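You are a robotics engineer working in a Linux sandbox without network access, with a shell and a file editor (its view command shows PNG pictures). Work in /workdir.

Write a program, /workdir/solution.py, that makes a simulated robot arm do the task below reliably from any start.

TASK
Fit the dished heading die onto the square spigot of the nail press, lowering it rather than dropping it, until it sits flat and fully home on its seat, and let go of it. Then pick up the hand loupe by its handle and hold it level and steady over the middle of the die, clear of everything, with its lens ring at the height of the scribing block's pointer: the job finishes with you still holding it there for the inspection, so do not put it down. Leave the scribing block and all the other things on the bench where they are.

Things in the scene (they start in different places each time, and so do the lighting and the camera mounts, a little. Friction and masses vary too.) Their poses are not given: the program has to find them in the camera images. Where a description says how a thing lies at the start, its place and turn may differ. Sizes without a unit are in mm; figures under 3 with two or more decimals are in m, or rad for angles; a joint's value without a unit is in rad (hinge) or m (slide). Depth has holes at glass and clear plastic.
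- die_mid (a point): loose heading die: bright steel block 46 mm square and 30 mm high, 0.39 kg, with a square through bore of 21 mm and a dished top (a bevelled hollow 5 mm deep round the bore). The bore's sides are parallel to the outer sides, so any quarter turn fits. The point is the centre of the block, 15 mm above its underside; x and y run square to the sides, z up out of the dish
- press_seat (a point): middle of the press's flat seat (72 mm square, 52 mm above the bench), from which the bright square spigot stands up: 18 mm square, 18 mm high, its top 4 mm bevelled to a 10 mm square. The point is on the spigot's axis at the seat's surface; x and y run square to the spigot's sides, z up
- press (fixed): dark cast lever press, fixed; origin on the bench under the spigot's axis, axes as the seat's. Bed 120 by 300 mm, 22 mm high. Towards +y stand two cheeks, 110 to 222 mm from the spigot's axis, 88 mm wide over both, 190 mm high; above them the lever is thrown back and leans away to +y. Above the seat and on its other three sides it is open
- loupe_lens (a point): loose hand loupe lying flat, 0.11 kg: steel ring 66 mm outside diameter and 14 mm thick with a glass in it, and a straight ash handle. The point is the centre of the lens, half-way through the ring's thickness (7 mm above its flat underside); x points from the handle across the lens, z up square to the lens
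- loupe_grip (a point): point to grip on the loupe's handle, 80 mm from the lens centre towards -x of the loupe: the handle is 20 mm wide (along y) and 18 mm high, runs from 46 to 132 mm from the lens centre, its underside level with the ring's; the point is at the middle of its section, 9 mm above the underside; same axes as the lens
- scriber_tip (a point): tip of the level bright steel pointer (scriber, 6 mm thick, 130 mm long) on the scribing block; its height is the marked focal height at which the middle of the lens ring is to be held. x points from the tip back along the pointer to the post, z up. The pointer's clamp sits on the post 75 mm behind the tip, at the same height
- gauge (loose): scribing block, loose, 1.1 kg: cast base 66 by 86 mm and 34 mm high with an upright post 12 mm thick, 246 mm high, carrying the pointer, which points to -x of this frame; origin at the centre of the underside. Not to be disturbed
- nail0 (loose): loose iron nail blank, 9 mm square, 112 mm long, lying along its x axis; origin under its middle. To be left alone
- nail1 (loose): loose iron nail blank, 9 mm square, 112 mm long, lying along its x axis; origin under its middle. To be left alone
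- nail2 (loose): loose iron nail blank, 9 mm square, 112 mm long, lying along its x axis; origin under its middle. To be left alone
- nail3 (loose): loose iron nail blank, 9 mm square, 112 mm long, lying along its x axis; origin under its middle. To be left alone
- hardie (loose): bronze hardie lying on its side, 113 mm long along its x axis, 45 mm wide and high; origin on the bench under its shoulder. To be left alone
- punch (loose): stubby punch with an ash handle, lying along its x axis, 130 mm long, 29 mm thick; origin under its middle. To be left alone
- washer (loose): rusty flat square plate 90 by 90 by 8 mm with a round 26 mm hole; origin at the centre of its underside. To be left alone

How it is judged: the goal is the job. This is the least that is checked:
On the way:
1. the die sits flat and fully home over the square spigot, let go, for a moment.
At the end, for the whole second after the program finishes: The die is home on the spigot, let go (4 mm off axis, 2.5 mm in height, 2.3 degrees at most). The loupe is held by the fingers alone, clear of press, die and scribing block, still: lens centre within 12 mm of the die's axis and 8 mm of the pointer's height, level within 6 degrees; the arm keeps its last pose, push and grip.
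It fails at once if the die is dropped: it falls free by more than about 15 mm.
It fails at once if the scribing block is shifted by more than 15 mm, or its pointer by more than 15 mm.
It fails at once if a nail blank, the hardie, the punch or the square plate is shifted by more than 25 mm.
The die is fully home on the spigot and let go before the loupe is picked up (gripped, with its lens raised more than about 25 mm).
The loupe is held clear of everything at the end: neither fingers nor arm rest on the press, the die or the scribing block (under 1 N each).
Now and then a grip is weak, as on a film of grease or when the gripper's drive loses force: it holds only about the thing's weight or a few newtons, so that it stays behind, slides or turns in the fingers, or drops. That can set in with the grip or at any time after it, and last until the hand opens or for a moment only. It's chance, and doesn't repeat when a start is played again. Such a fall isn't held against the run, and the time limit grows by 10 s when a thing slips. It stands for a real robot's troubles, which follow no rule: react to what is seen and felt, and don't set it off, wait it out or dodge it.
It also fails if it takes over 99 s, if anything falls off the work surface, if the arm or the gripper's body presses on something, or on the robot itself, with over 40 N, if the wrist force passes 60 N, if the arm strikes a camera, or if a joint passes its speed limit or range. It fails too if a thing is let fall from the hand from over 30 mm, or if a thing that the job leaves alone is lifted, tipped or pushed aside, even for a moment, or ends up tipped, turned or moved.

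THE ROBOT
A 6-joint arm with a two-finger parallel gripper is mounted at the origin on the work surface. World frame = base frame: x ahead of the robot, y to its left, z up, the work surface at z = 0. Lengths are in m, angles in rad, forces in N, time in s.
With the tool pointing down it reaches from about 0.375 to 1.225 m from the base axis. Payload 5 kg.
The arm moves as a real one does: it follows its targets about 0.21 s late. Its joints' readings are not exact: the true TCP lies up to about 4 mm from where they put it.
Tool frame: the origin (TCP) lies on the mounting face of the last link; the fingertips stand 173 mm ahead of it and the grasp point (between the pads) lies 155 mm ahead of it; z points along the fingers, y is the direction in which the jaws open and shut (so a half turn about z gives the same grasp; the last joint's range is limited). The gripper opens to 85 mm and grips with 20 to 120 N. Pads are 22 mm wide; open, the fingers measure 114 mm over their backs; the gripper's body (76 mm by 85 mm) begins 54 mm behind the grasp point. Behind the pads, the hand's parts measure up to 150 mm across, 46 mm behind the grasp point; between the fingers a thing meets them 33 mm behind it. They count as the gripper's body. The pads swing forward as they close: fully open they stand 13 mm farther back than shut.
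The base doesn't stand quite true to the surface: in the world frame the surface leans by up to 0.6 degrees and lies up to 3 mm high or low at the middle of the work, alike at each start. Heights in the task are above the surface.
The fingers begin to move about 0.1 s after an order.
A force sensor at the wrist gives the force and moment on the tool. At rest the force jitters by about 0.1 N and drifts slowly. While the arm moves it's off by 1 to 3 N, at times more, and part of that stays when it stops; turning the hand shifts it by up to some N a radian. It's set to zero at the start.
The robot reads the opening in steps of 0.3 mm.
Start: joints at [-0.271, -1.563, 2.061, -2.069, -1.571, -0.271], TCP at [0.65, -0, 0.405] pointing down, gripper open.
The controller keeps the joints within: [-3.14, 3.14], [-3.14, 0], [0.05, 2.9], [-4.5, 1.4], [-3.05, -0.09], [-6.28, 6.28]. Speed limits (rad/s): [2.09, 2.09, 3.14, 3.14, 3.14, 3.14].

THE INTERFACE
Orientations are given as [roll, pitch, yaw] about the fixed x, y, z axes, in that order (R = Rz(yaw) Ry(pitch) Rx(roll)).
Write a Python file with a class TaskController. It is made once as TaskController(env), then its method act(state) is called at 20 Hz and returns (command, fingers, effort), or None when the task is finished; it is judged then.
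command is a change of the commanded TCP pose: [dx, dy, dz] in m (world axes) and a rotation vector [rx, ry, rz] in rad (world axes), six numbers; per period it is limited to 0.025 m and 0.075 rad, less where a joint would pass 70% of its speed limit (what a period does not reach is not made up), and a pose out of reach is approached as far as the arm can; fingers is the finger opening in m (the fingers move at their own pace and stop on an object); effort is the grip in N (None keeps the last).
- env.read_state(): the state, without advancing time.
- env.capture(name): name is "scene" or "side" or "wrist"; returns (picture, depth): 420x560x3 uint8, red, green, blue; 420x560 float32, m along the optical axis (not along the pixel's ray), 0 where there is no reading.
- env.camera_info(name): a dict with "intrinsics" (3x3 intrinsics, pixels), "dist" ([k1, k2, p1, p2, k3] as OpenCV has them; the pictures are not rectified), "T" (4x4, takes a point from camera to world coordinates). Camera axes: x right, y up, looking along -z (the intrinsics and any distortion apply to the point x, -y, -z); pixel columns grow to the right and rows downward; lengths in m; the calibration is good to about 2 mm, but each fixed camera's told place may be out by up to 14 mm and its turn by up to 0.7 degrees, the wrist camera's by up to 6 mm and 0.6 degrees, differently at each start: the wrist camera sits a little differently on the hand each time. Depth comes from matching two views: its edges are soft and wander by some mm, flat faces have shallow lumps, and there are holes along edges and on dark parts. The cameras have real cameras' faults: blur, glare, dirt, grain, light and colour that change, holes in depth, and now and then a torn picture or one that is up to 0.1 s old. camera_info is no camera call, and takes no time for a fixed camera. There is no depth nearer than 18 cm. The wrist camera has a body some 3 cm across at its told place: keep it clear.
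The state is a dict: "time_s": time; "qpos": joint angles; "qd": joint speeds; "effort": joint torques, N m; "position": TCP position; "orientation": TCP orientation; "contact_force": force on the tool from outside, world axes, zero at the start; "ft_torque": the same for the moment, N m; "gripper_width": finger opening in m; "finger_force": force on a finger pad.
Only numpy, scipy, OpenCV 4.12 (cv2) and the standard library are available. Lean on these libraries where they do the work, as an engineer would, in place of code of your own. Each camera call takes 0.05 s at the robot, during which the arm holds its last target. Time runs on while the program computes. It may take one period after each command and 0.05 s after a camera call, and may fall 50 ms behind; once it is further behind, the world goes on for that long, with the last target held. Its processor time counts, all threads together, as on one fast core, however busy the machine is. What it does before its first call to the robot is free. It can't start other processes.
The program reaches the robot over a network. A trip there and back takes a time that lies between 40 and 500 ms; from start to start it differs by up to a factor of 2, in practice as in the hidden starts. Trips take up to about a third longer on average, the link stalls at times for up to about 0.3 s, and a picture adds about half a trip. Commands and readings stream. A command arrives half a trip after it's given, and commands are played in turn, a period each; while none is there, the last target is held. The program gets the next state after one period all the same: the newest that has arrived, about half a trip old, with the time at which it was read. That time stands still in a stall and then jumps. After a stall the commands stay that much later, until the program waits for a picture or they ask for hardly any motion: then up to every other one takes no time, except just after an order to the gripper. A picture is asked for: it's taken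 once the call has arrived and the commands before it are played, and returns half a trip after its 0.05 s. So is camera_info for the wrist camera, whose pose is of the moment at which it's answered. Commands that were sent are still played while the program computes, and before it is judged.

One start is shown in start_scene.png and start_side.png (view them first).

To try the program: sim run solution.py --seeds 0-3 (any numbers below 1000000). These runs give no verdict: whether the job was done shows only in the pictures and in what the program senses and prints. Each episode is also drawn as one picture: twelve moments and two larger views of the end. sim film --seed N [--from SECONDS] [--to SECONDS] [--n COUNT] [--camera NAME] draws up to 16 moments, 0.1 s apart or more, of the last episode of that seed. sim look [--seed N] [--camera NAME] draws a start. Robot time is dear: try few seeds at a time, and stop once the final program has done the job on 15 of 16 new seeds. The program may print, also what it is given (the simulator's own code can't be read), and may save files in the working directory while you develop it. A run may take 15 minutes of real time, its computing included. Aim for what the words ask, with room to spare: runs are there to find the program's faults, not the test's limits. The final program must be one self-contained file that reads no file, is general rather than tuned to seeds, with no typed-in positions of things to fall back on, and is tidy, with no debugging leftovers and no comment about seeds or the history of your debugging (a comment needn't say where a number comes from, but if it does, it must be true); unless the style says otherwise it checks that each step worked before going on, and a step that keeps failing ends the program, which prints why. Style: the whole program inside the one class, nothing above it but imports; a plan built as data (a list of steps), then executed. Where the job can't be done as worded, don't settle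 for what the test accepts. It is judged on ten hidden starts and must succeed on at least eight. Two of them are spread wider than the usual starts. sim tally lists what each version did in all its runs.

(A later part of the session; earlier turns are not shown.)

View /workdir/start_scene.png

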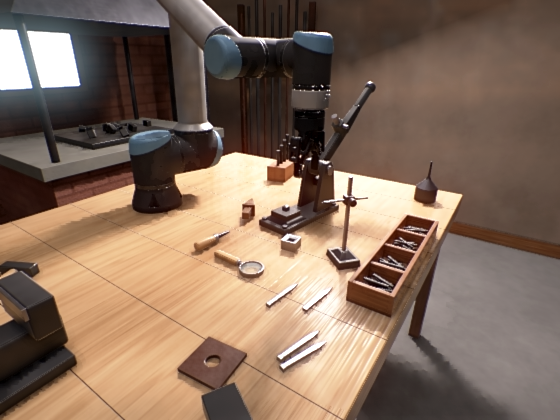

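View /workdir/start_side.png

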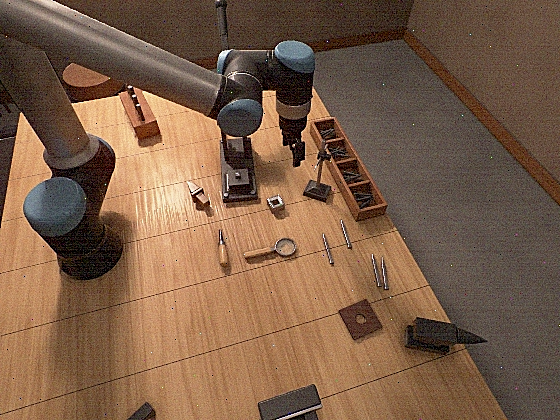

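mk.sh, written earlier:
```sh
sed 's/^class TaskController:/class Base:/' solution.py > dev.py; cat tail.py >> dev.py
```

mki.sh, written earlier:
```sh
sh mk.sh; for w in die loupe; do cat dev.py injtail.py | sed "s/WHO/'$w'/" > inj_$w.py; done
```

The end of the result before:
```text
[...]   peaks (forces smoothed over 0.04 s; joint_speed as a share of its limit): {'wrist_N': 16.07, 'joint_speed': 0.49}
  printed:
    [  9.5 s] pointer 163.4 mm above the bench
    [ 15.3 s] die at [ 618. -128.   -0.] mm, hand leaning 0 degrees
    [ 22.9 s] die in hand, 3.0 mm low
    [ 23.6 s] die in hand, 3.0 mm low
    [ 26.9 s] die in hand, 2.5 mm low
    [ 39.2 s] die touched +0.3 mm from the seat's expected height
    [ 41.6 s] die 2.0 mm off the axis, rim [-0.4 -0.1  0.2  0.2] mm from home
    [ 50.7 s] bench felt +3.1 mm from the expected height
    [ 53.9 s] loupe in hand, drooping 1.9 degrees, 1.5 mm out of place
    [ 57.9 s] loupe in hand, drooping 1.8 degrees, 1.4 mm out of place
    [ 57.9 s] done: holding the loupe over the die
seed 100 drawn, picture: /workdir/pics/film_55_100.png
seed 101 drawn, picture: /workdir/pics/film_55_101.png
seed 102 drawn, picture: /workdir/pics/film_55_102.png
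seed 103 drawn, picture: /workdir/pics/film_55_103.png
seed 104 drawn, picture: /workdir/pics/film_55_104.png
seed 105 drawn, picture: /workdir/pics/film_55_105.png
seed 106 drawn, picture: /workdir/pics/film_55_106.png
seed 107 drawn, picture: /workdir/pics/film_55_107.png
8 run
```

```bash
cd /workdir; sim run solution.py --seeds 108-115 | grep -v -E "spigot at"; python3 - <<'E'
import cv2,glob,numpy as np
T=[]
for s in range(100,116):
    im=cv2.imread(sorted(glob.glob(f'pics/film_*_{s}.png'))[-1]); t=cv2.resize(im[675:],(900,338)); cv2.putText(t,str(s),(5,330),0,0.8,(0,255,255),2); T.append(t)
for k in (0,1): cv2.imwrite(f'e{k}.png',np.vstack([np.hstack(T[8*k+2*r:8*k+2*r+2]) for r in range(4)]))
E
```

View /workdir/e0.png

View /workdir/e1.png

```text
seed 108: ran (92.08 s, 0.5 s of it while the program computed)
  peaks (forces smoothed over 0.04 s; joint_speed as a share of its limit): {'wrist_N': 19.6, 'joint_speed': 0.44}
  printed:
    [  9.7 s] pointer 166.0 mm above the bench
    [ 15.3 s] die at [ 546. -173.   -1.] mm, hand leaning 0 degrees
    [ 22.7 s] die in hand, 0.0 mm low
    [ 25.5 s] die in hand, 0.0 mm low
    [ 37.0 s] die touched +0.3 mm from the seat's expected height
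    [ 39.5 s] die 0.8 mm off the axis, rim [ 0.1 -0.3  0.1  0.1] mm from home
    [ 50.8 s] bench felt +2.9 mm from the expected height
    [ 54.1 s] loupe in hand, drooping 11.7 degrees, 0.8 mm out of place
    [ 54.6 s] loupe in hand, drooping 11.7 degrees, 0.9 mm out of place
    [ 54.6 s] pick_loupe failed: the loupe has shifted in the fingers
    [ 87.3 s] loupe in hand, drooping 0.2 degrees, 1.1 mm out of place
    [ 90.7 s] loupe in hand, drooping 0.3 degrees, 1.1 mm out of place
    [ 90.7 s] done: holding the loupe over the die
seed 109: ran (56.4 s, 0.51 s of it while the program computed)
  peaks (forces smoothed over 0.04 s; joint_speed as a share of its limit): {'wrist_N': 19.55, 'joint_speed': 0.44}
  printed:
    [  8.8 s] pointer 191.0 mm above the bench
    [ 14.2 s] die at [417. -62.   1.] mm, hand leaning 0 degrees
    [ 21.1 s] die in hand, 0.0 mm low
    [ 24.0 s] die in hand, 0.0 mm low
    [ 34.0 s] die touched +0.3 mm from the seat's expected height
    [ 36.3 s] die 1.3 mm off the axis, rim [-0.3 -0.1  0.   0.2] mm from home
    [ 47.5 s] bench felt -0.1 mm from the expected height
    [ 50.6 s] loupe in hand, drooping -0.8 degrees, 0.2 mm out of place
    [ 55.0 s] loupe in hand, drooping -0.9 degrees, 0.2 mm out of place
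    [ 55.0 s] done: holding the loupe over the die
seed 110: ran (59.35 s, 0.5 s of it while the program computed)
  peaks (forces smoothed over 0.04 s; joint_speed as a share of its limit): {'wrist_N': 19.81, 'joint_speed': 0.44}
  printed:
    [  9.5 s] pointer 170.0 mm above the bench
    [ 15.2 s] die at [477.  22.   3.] mm, hand leaning 0 degrees
    [ 22.4 s] die in hand, -0.5 mm low
    [ 25.0 s] die in hand, -0.5 mm low
    [ 35.8 s] die touched +0.6 mm from the seat's expected height
    [ 38.2 s] die 1.1 mm off the axis, rim [-0.2 -0.2 -0.   0.3] mm from home
    [ 50.3 s] bench felt -0.5 mm from the expected height
    [ 53.8 s] loupe in hand, drooping 0.0 degrees, 0.9 mm out of place
    [ 58.0 s] loupe in hand, drooping -0.1 degrees, 0.9 mm out of place
    [ 58.0 s] done: holding the loupe over the die
seed 111: ran (55.78 s, 0.53 s of it while the program computed)
  peaks (forces smoothed over 0.04 s; joint_speed as a share of its limit): {'wrist_N': 19.48, 'joint_speed': 0.44}
  printed:
    [  9.6 s] pointer 164.4 mm above the bench
    [ 15.0 s] die at [492. -71.   2.] mm, hand leaning 0 degrees
    [ 22.1 s] die in hand, -1.0 mm low
    [ 24.5 s] die in hand, -1.0 mm low
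    [ 35.2 s] die touched +0.7 mm from the seat's expected height
    [ 37.6 s] die 1.0 mm off the axis, rim [-0.1 -0.2 -0.1  0.2] mm from home
    [ 47.3 s] bench felt +2.0 mm from the expected height
    [ 50.5 s] loupe in hand, drooping 2.2 degrees, 0.4 mm out of place
    [ 54.4 s] loupe in hand, drooping 2.2 degrees, 0.4 mm out of place
    [ 54.4 s] done: holding the loupe over the die
seed 112: ran (70.3 s, 0.56 s of it while the program computed)
  peaks (forces smoothed over 0.04 s; joint_speed as a share of its limit): {'wrist_N': 15.67, 'joint_speed': 0.44}
  printed:
    [  9.3 s] pointer 159.7 mm above the bench
    [ 14.8 s] die at [ 540. -113.    2.] mm, hand leaning 0 degrees
    [ 22.0 s] die in hand, -0.5 mm low
    [ 24.5 s] die in hand, -0.5 mm low
    [ 36.4 s] die touched +0.2 mm from the seat's expected height
    [ 39.0 s] die 0.6 mm off the axis, rim [0.  0.1 0.1 0.1] mm from home
    [ 48.8 s] bench felt +2.0 mm from the expected height
    [ 50.6 s] pick_loupe failed: the grip has gone weak
    [ 65.4 s] loupe in hand, drooping 1.3 degrees, 0.9 mm out of place
    [ 68.9 s] loupe in hand, drooping 1.2 degrees, 0.9 mm out of place
    [ 68.9 s] done: holding the loupe over the die
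seed 113: ran (56.36 s, 0.52 s of it while the program computed)
  peaks (forces smoothed over 0.04 s; joint_speed as a share of its limit): {'wrist_N': 15.26, 'joint_speed': 0.57}
  printed:
    [  9.4 s] pointer 185.7 mm above the bench
    [ 15.6 s] die at [498.  52.   0.] mm, hand leaning 0 degrees
    [ 22.5 s] die in hand, 1.5 mm low
    [ 24.9 s] die in hand, 1.5 mm low
    [ 35.8 s] die touched +0.8 mm from the seat's expected height
    [ 38.1 s] die 1.3 mm off the axis, rim [ 0.   0.  -0.1  0.1] mm from home
    [ 47.5 s] bench felt +2.1 mm from the expected height
    [ 50.6 s] loupe in hand, drooping 1.2 degrees, 1.2 mm out of place
    [ 55.0 s] loupe in hand, drooping 0.9 degrees, 1.1 mm out of place
    [ 55.0 s] done: holding the loupe over the die
seed 114: ran (56.46 s, 0.51 s of it while the program computed)
  peaks (forces smoothed over 0.04 s; joint_speed as a share of its limit): {'wrist_N': 25.11, 'joint_speed': 0.44}
  printed:
    [  9.7 s] pointer 186.0 mm above the bench
    [ 15.0 s] die at [429. -59.  -3.] mm, hand leaning 0 degrees
    [ 22.1 s] die in hand, -1.0 mm low
    [ 24.7 s] die in hand, -1.0 mm low
    [ 35.7 s] die touched +0.6 mm from the seat's expected height
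    [ 38.0 s] die 1.0 mm off the axis, rim [ 0.  -0.2 -0.1  0.2] mm from home
    [ 48.7 s] bench felt +2.1 mm from the expected height
    [ 51.9 s] loupe in hand, drooping -0.2 degrees, 0.4 mm out of place
    [ 55.1 s] loupe in hand, drooping -0.2 degrees, 0.4 mm out of place
    [ 55.1 s] done: holding the loupe over the die
seed 115: ran (53.63 s, 0.47 s of it while the program computed)
  peaks (forces smoothed over 0.04 s; joint_speed as a share of its limit): {'wrist_N': 15.95, 'joint_speed': 0.44}
  printed:
    [  9.0 s] pointer 177.6 mm above the bench
    [ 14.6 s] die at [ 378. -209.   -6.] mm, hand leaning 0 degrees
    [ 22.0 s] die in hand, -3.0 mm low
    [ 25.8 s] die in hand, -3.0 mm low
    [ 35.5 s] die touched -0.0 mm from the seat's expected height
    [ 37.7 s] die 0.7 mm off the axis, rim [ 0.1  0.1 -0.1 -0.2] mm from home
    [ 45.0 s] bench felt +5.3 mm from the expected height
    [ 48.0 s] loupe in hand, drooping 1.5 degrees, 0.2 mm out of place
    [ 52.3 s] loupe in hand, drooping 1.6 degrees, 0.2 mm out of place
    [ 52.3 s] done: holding the loupe over the die
seed 108 drawn, picture: /workdir/pics/film_63_108.png
seed 109 drawn, picture: /workdir/pics/film_63_109.png
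seed 110 drawn, picture: /workdir/pics/film_63_110.png
seed 111 drawn, picture: /workdir/pics/film_63_111.png
seed 112 drawn, picture: /workdir/pics/film_63_112.png
seed 113 drawn, picture: /workdir/pics/film_63_113.png
seed 114 drawn, picture: /workdir/pics/film_63_114.png
seed 115 drawn, picture: /workdir/pics/film_63_115.png
8 run
```

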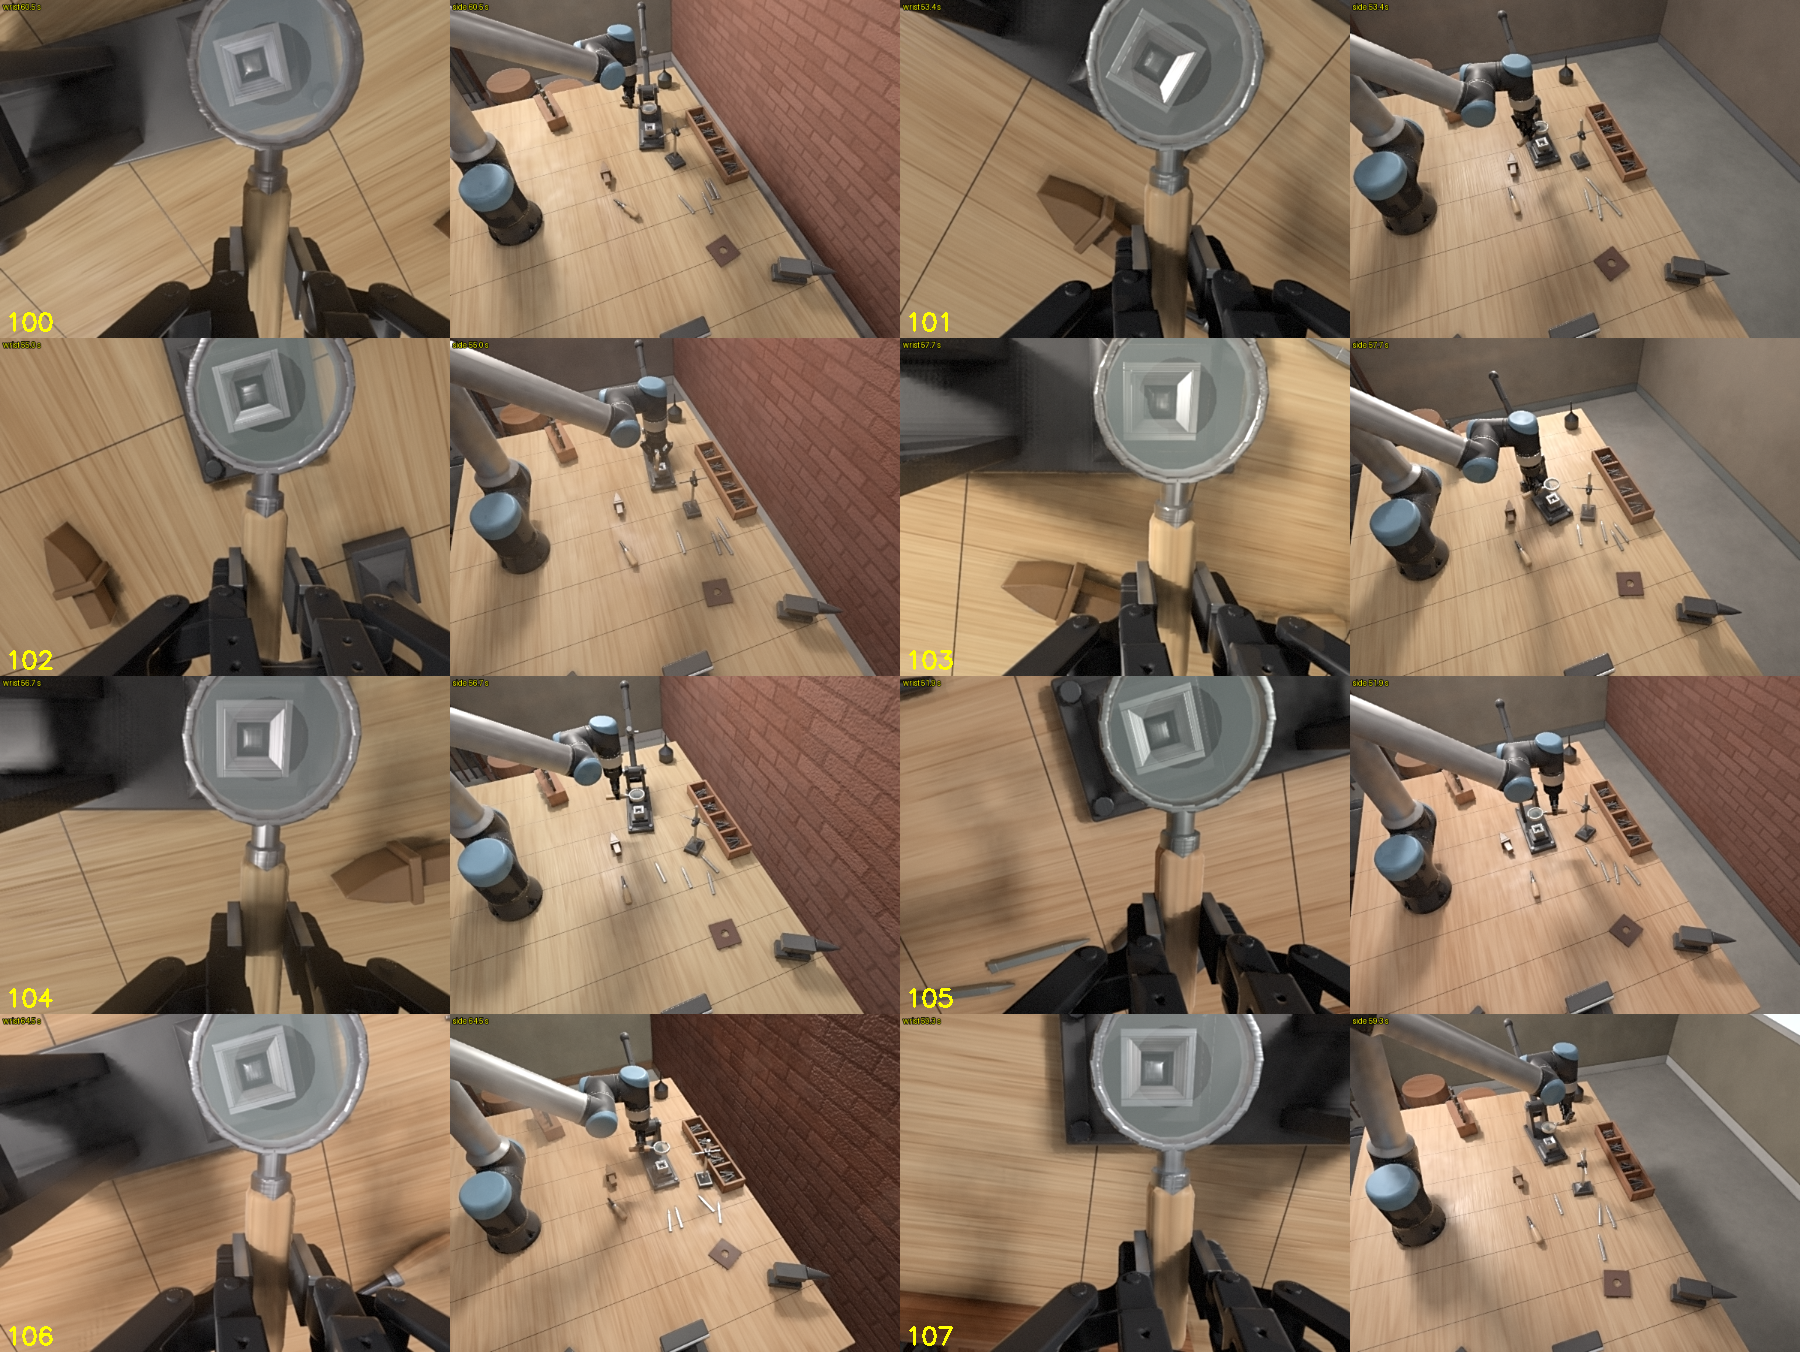

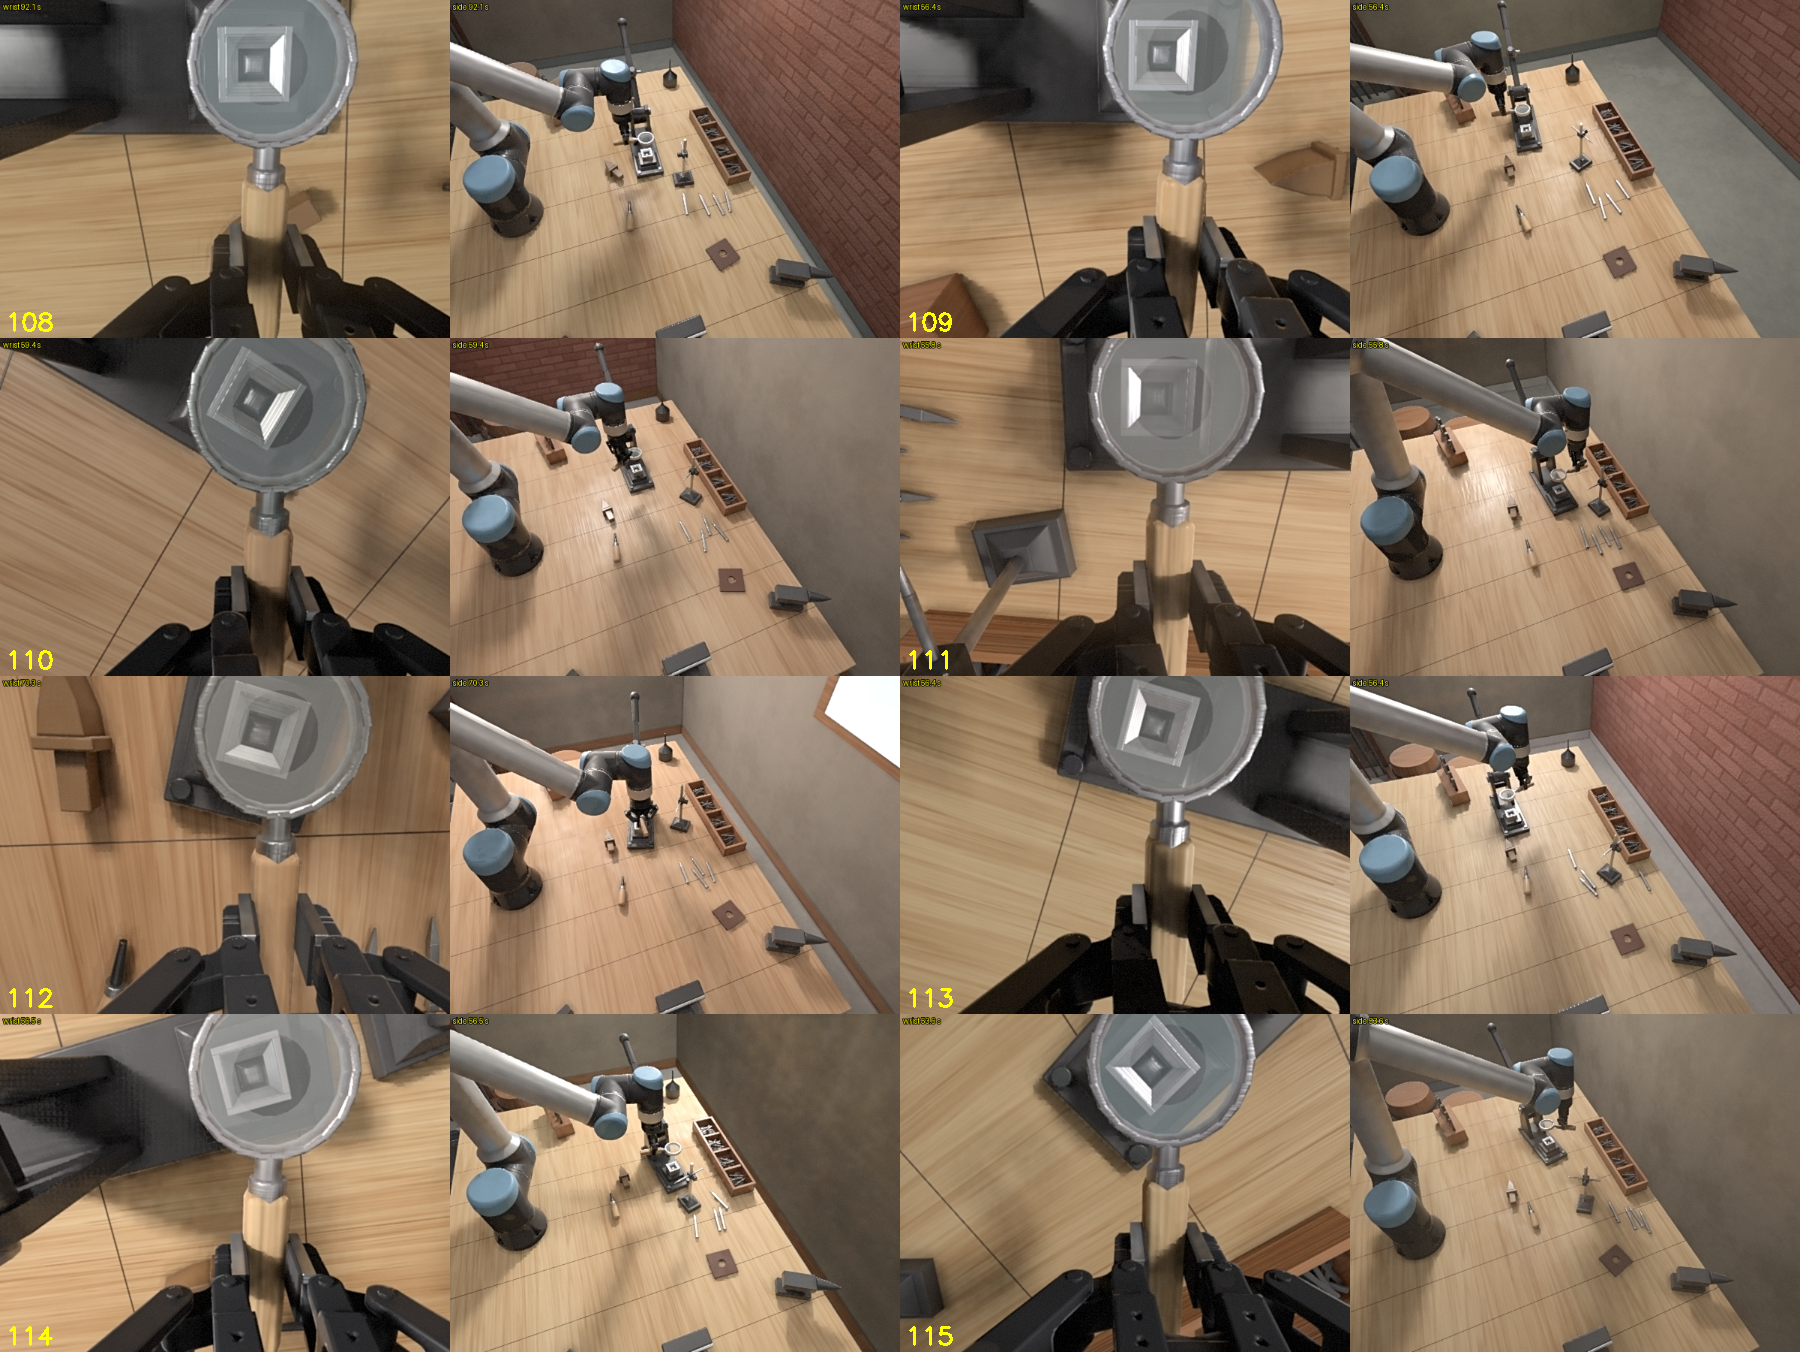

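```bash
cd /workdir; sim film --seed 108 --from 54 --to 88 --n 16 --camera scene; python3 - <<'E'
import cv2,glob,numpy as np
T=[]
for s in range(100,116):
    im=cv2.imread(sorted(glob.glob(f'pics/film_*_{s}.png'))[-1]); a=im[:225,:300]; b=im[450:675,900:1200]
    g=lambda x:cv2.cvtColor(x,cv2.COLOR_BGR2GRAY)
    t=cv2.resize(np.dstack([g(a),g(a),g(b)])[80:205,85:235],None,fx=3,fy=3,interpolation=cv2.INTER_CUBIC); cv2.putText(t,str(s),(5,365),0,0.8,(0,255,255),2); T.append(t)
cv2.imwrite('m.png',np.vstack([np.hstack(T[4*r:4*r+4]) for r in range(4)]))
E
sim tally | tail -8
```

View /workdir/pics/part_6_108.png

View /workdir/m.png

```text
picture: /workdir/pics/part_6_108.png
version 7, inj.py: 3 runs, on seeds 14-16; peak wrist force 33 N, highest fall 0 mm, largest shift of a thing to be left alone 0 mm
version 8, dev.py: 1 runs, on seeds 9; peak wrist force 38 N, highest fall 0 mm, largest shift of a thing to be left alone 0 mm
version 9, dev.py: 8 runs, on seeds 17-24; peak wrist force 18 N, highest fall 0 mm, largest shift of a thing to be left alone 0 mm
version 10, inj_die.py: 4 runs, on seeds 25-28; peak wrist force 11 N, highest fall 79 mm, largest shift of a thing to be left alone 0 mm
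version 11, inj_loupe.py: 4 runs, on seeds 29-32; peak wrist force 20 N, highest fall 106 mm, largest shift of a thing to be left alone 0 mm
version 12, inj_loupe.py: 1 runs, on seeds 30; peak wrist force 34 N, highest fall 95 mm, largest shift of a thing to be left alone 0 mm
version 13, inj_far.py: 2 runs, on seeds 33-34; peak wrist force 21 N, highest fall 0 mm, largest shift of a thing to be left alone 0 mm
version 14, solution.py as it stands: 16 runs, on seeds 100-115; peak wrist force 25 N, highest fall 0 mm, largest shift of a thing to be left alone 0 mm
```

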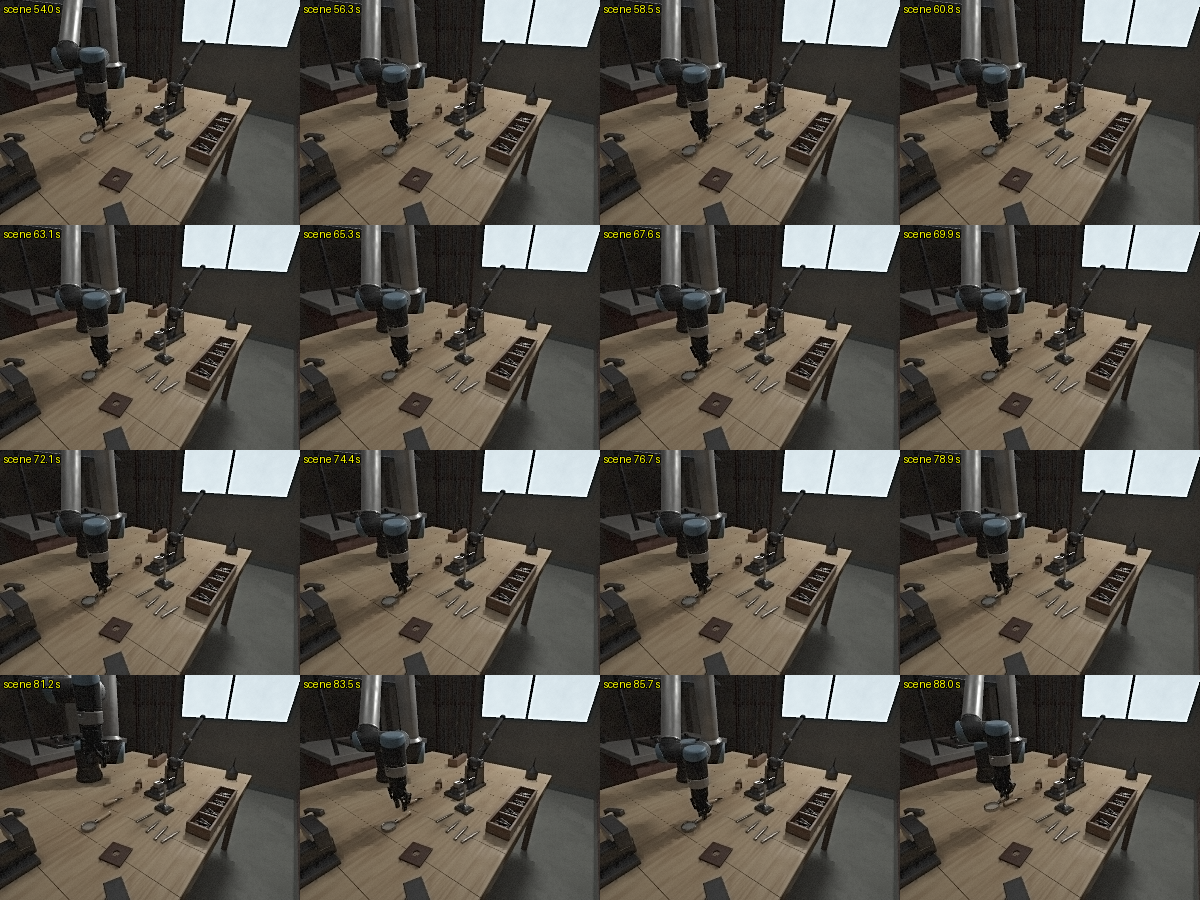

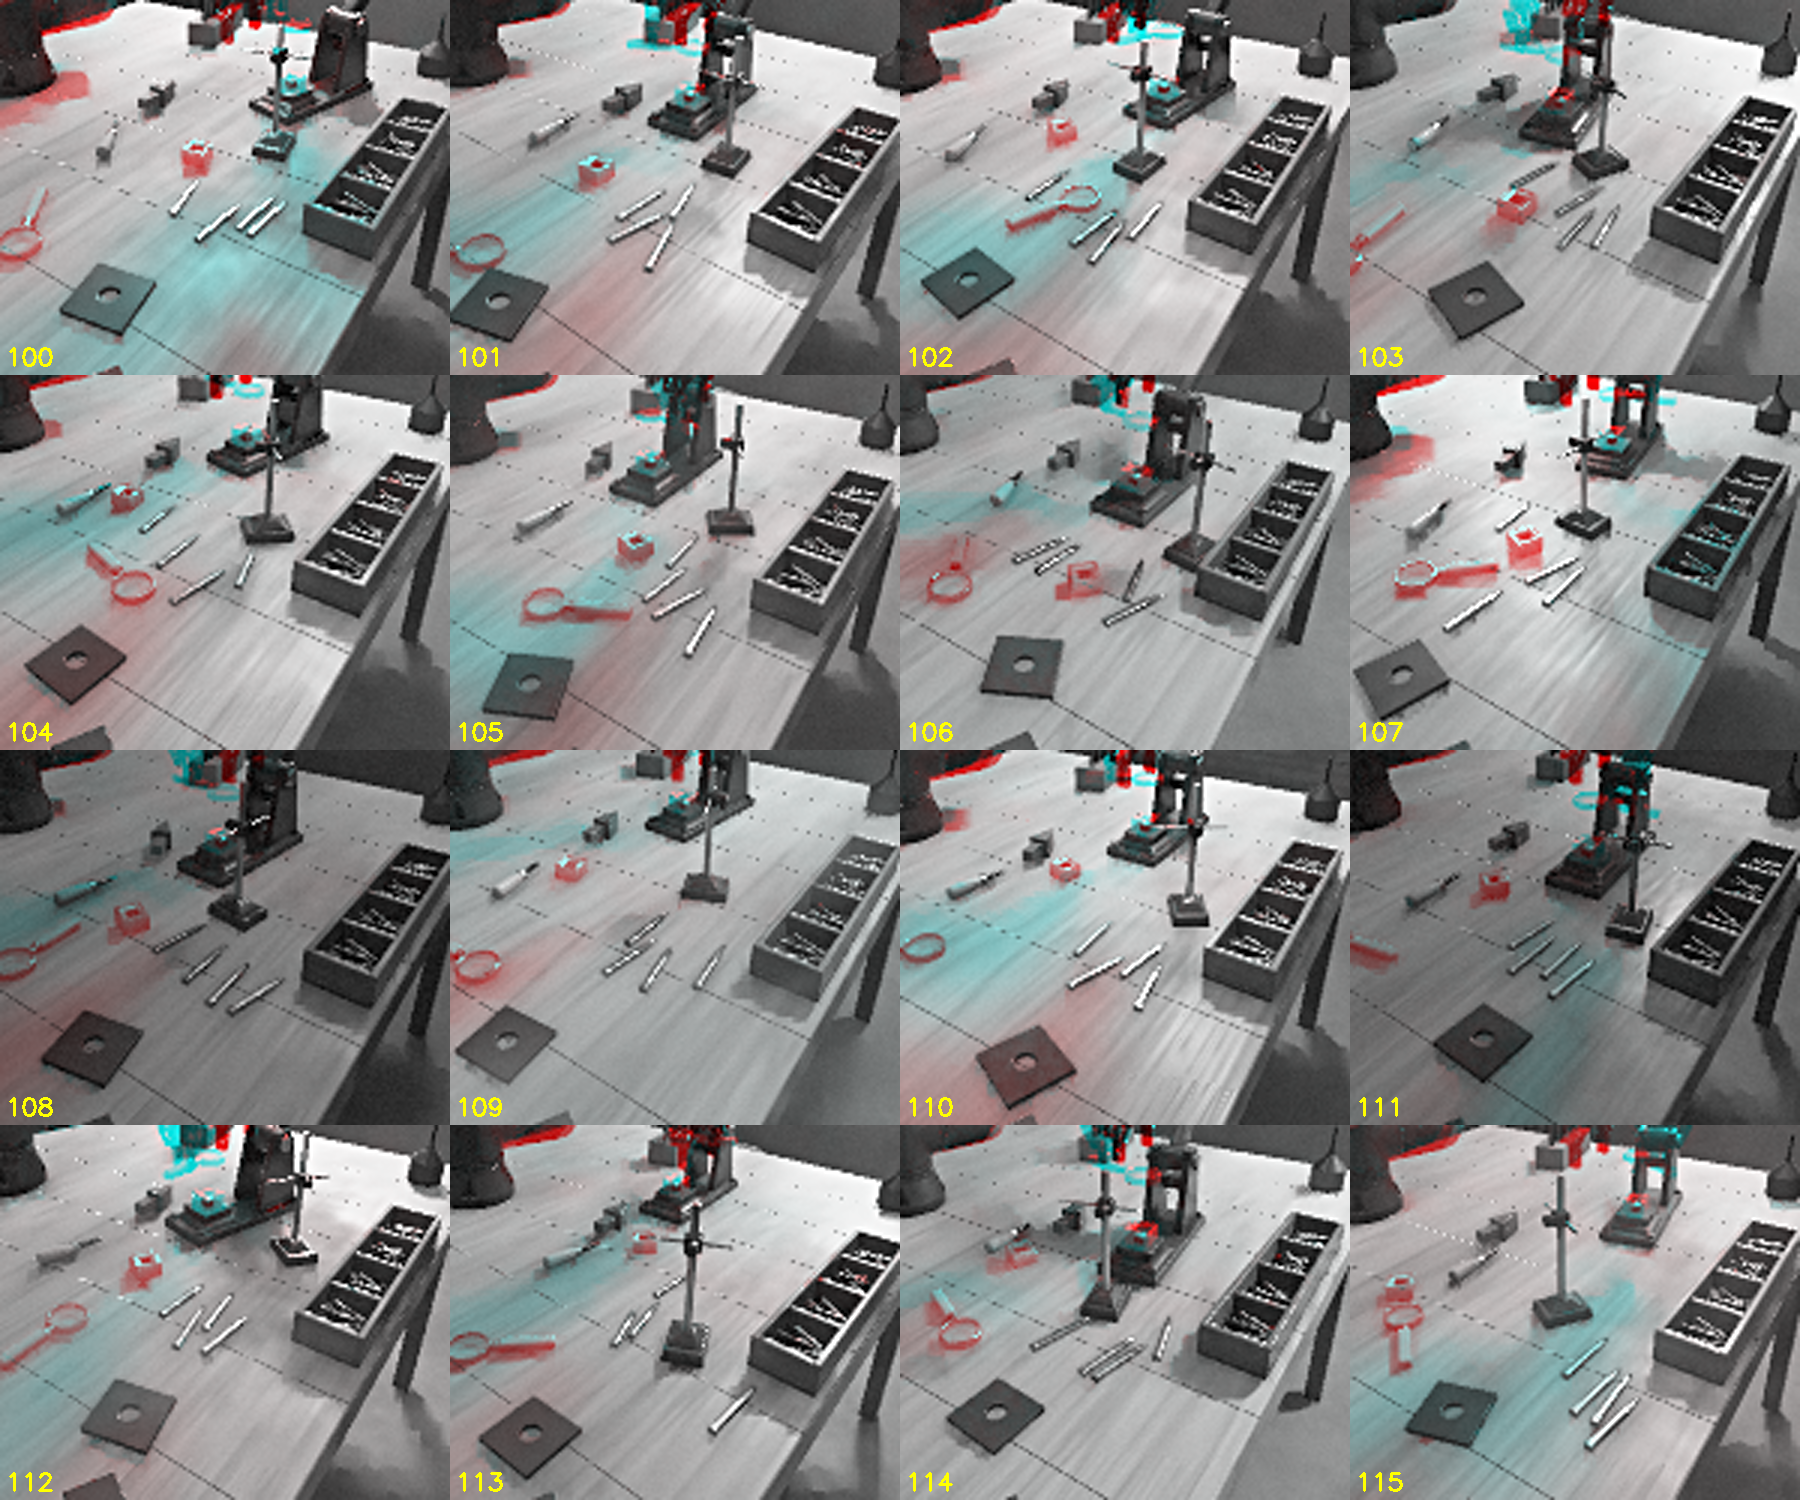

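```bash
cd /workdir; rm -rf data __pycache__ a.py v.py h.py pk.py ver.py off.py off2.py ed.py probe.py probe2.py dev.py inj*.py tail.py mk.sh mki.sh m.png m1.png m2.png e0.png e1.png; ls; sim tally | tail -1
```

```text
pics
solution.py
start_scene.png
start_side.png
version 14, solution.py as it stands: 16 runs, on seeds 100-115; peak wrist force 25 N, highest fall 0 mm, largest shift of a thing to be left alone 0 mm
```

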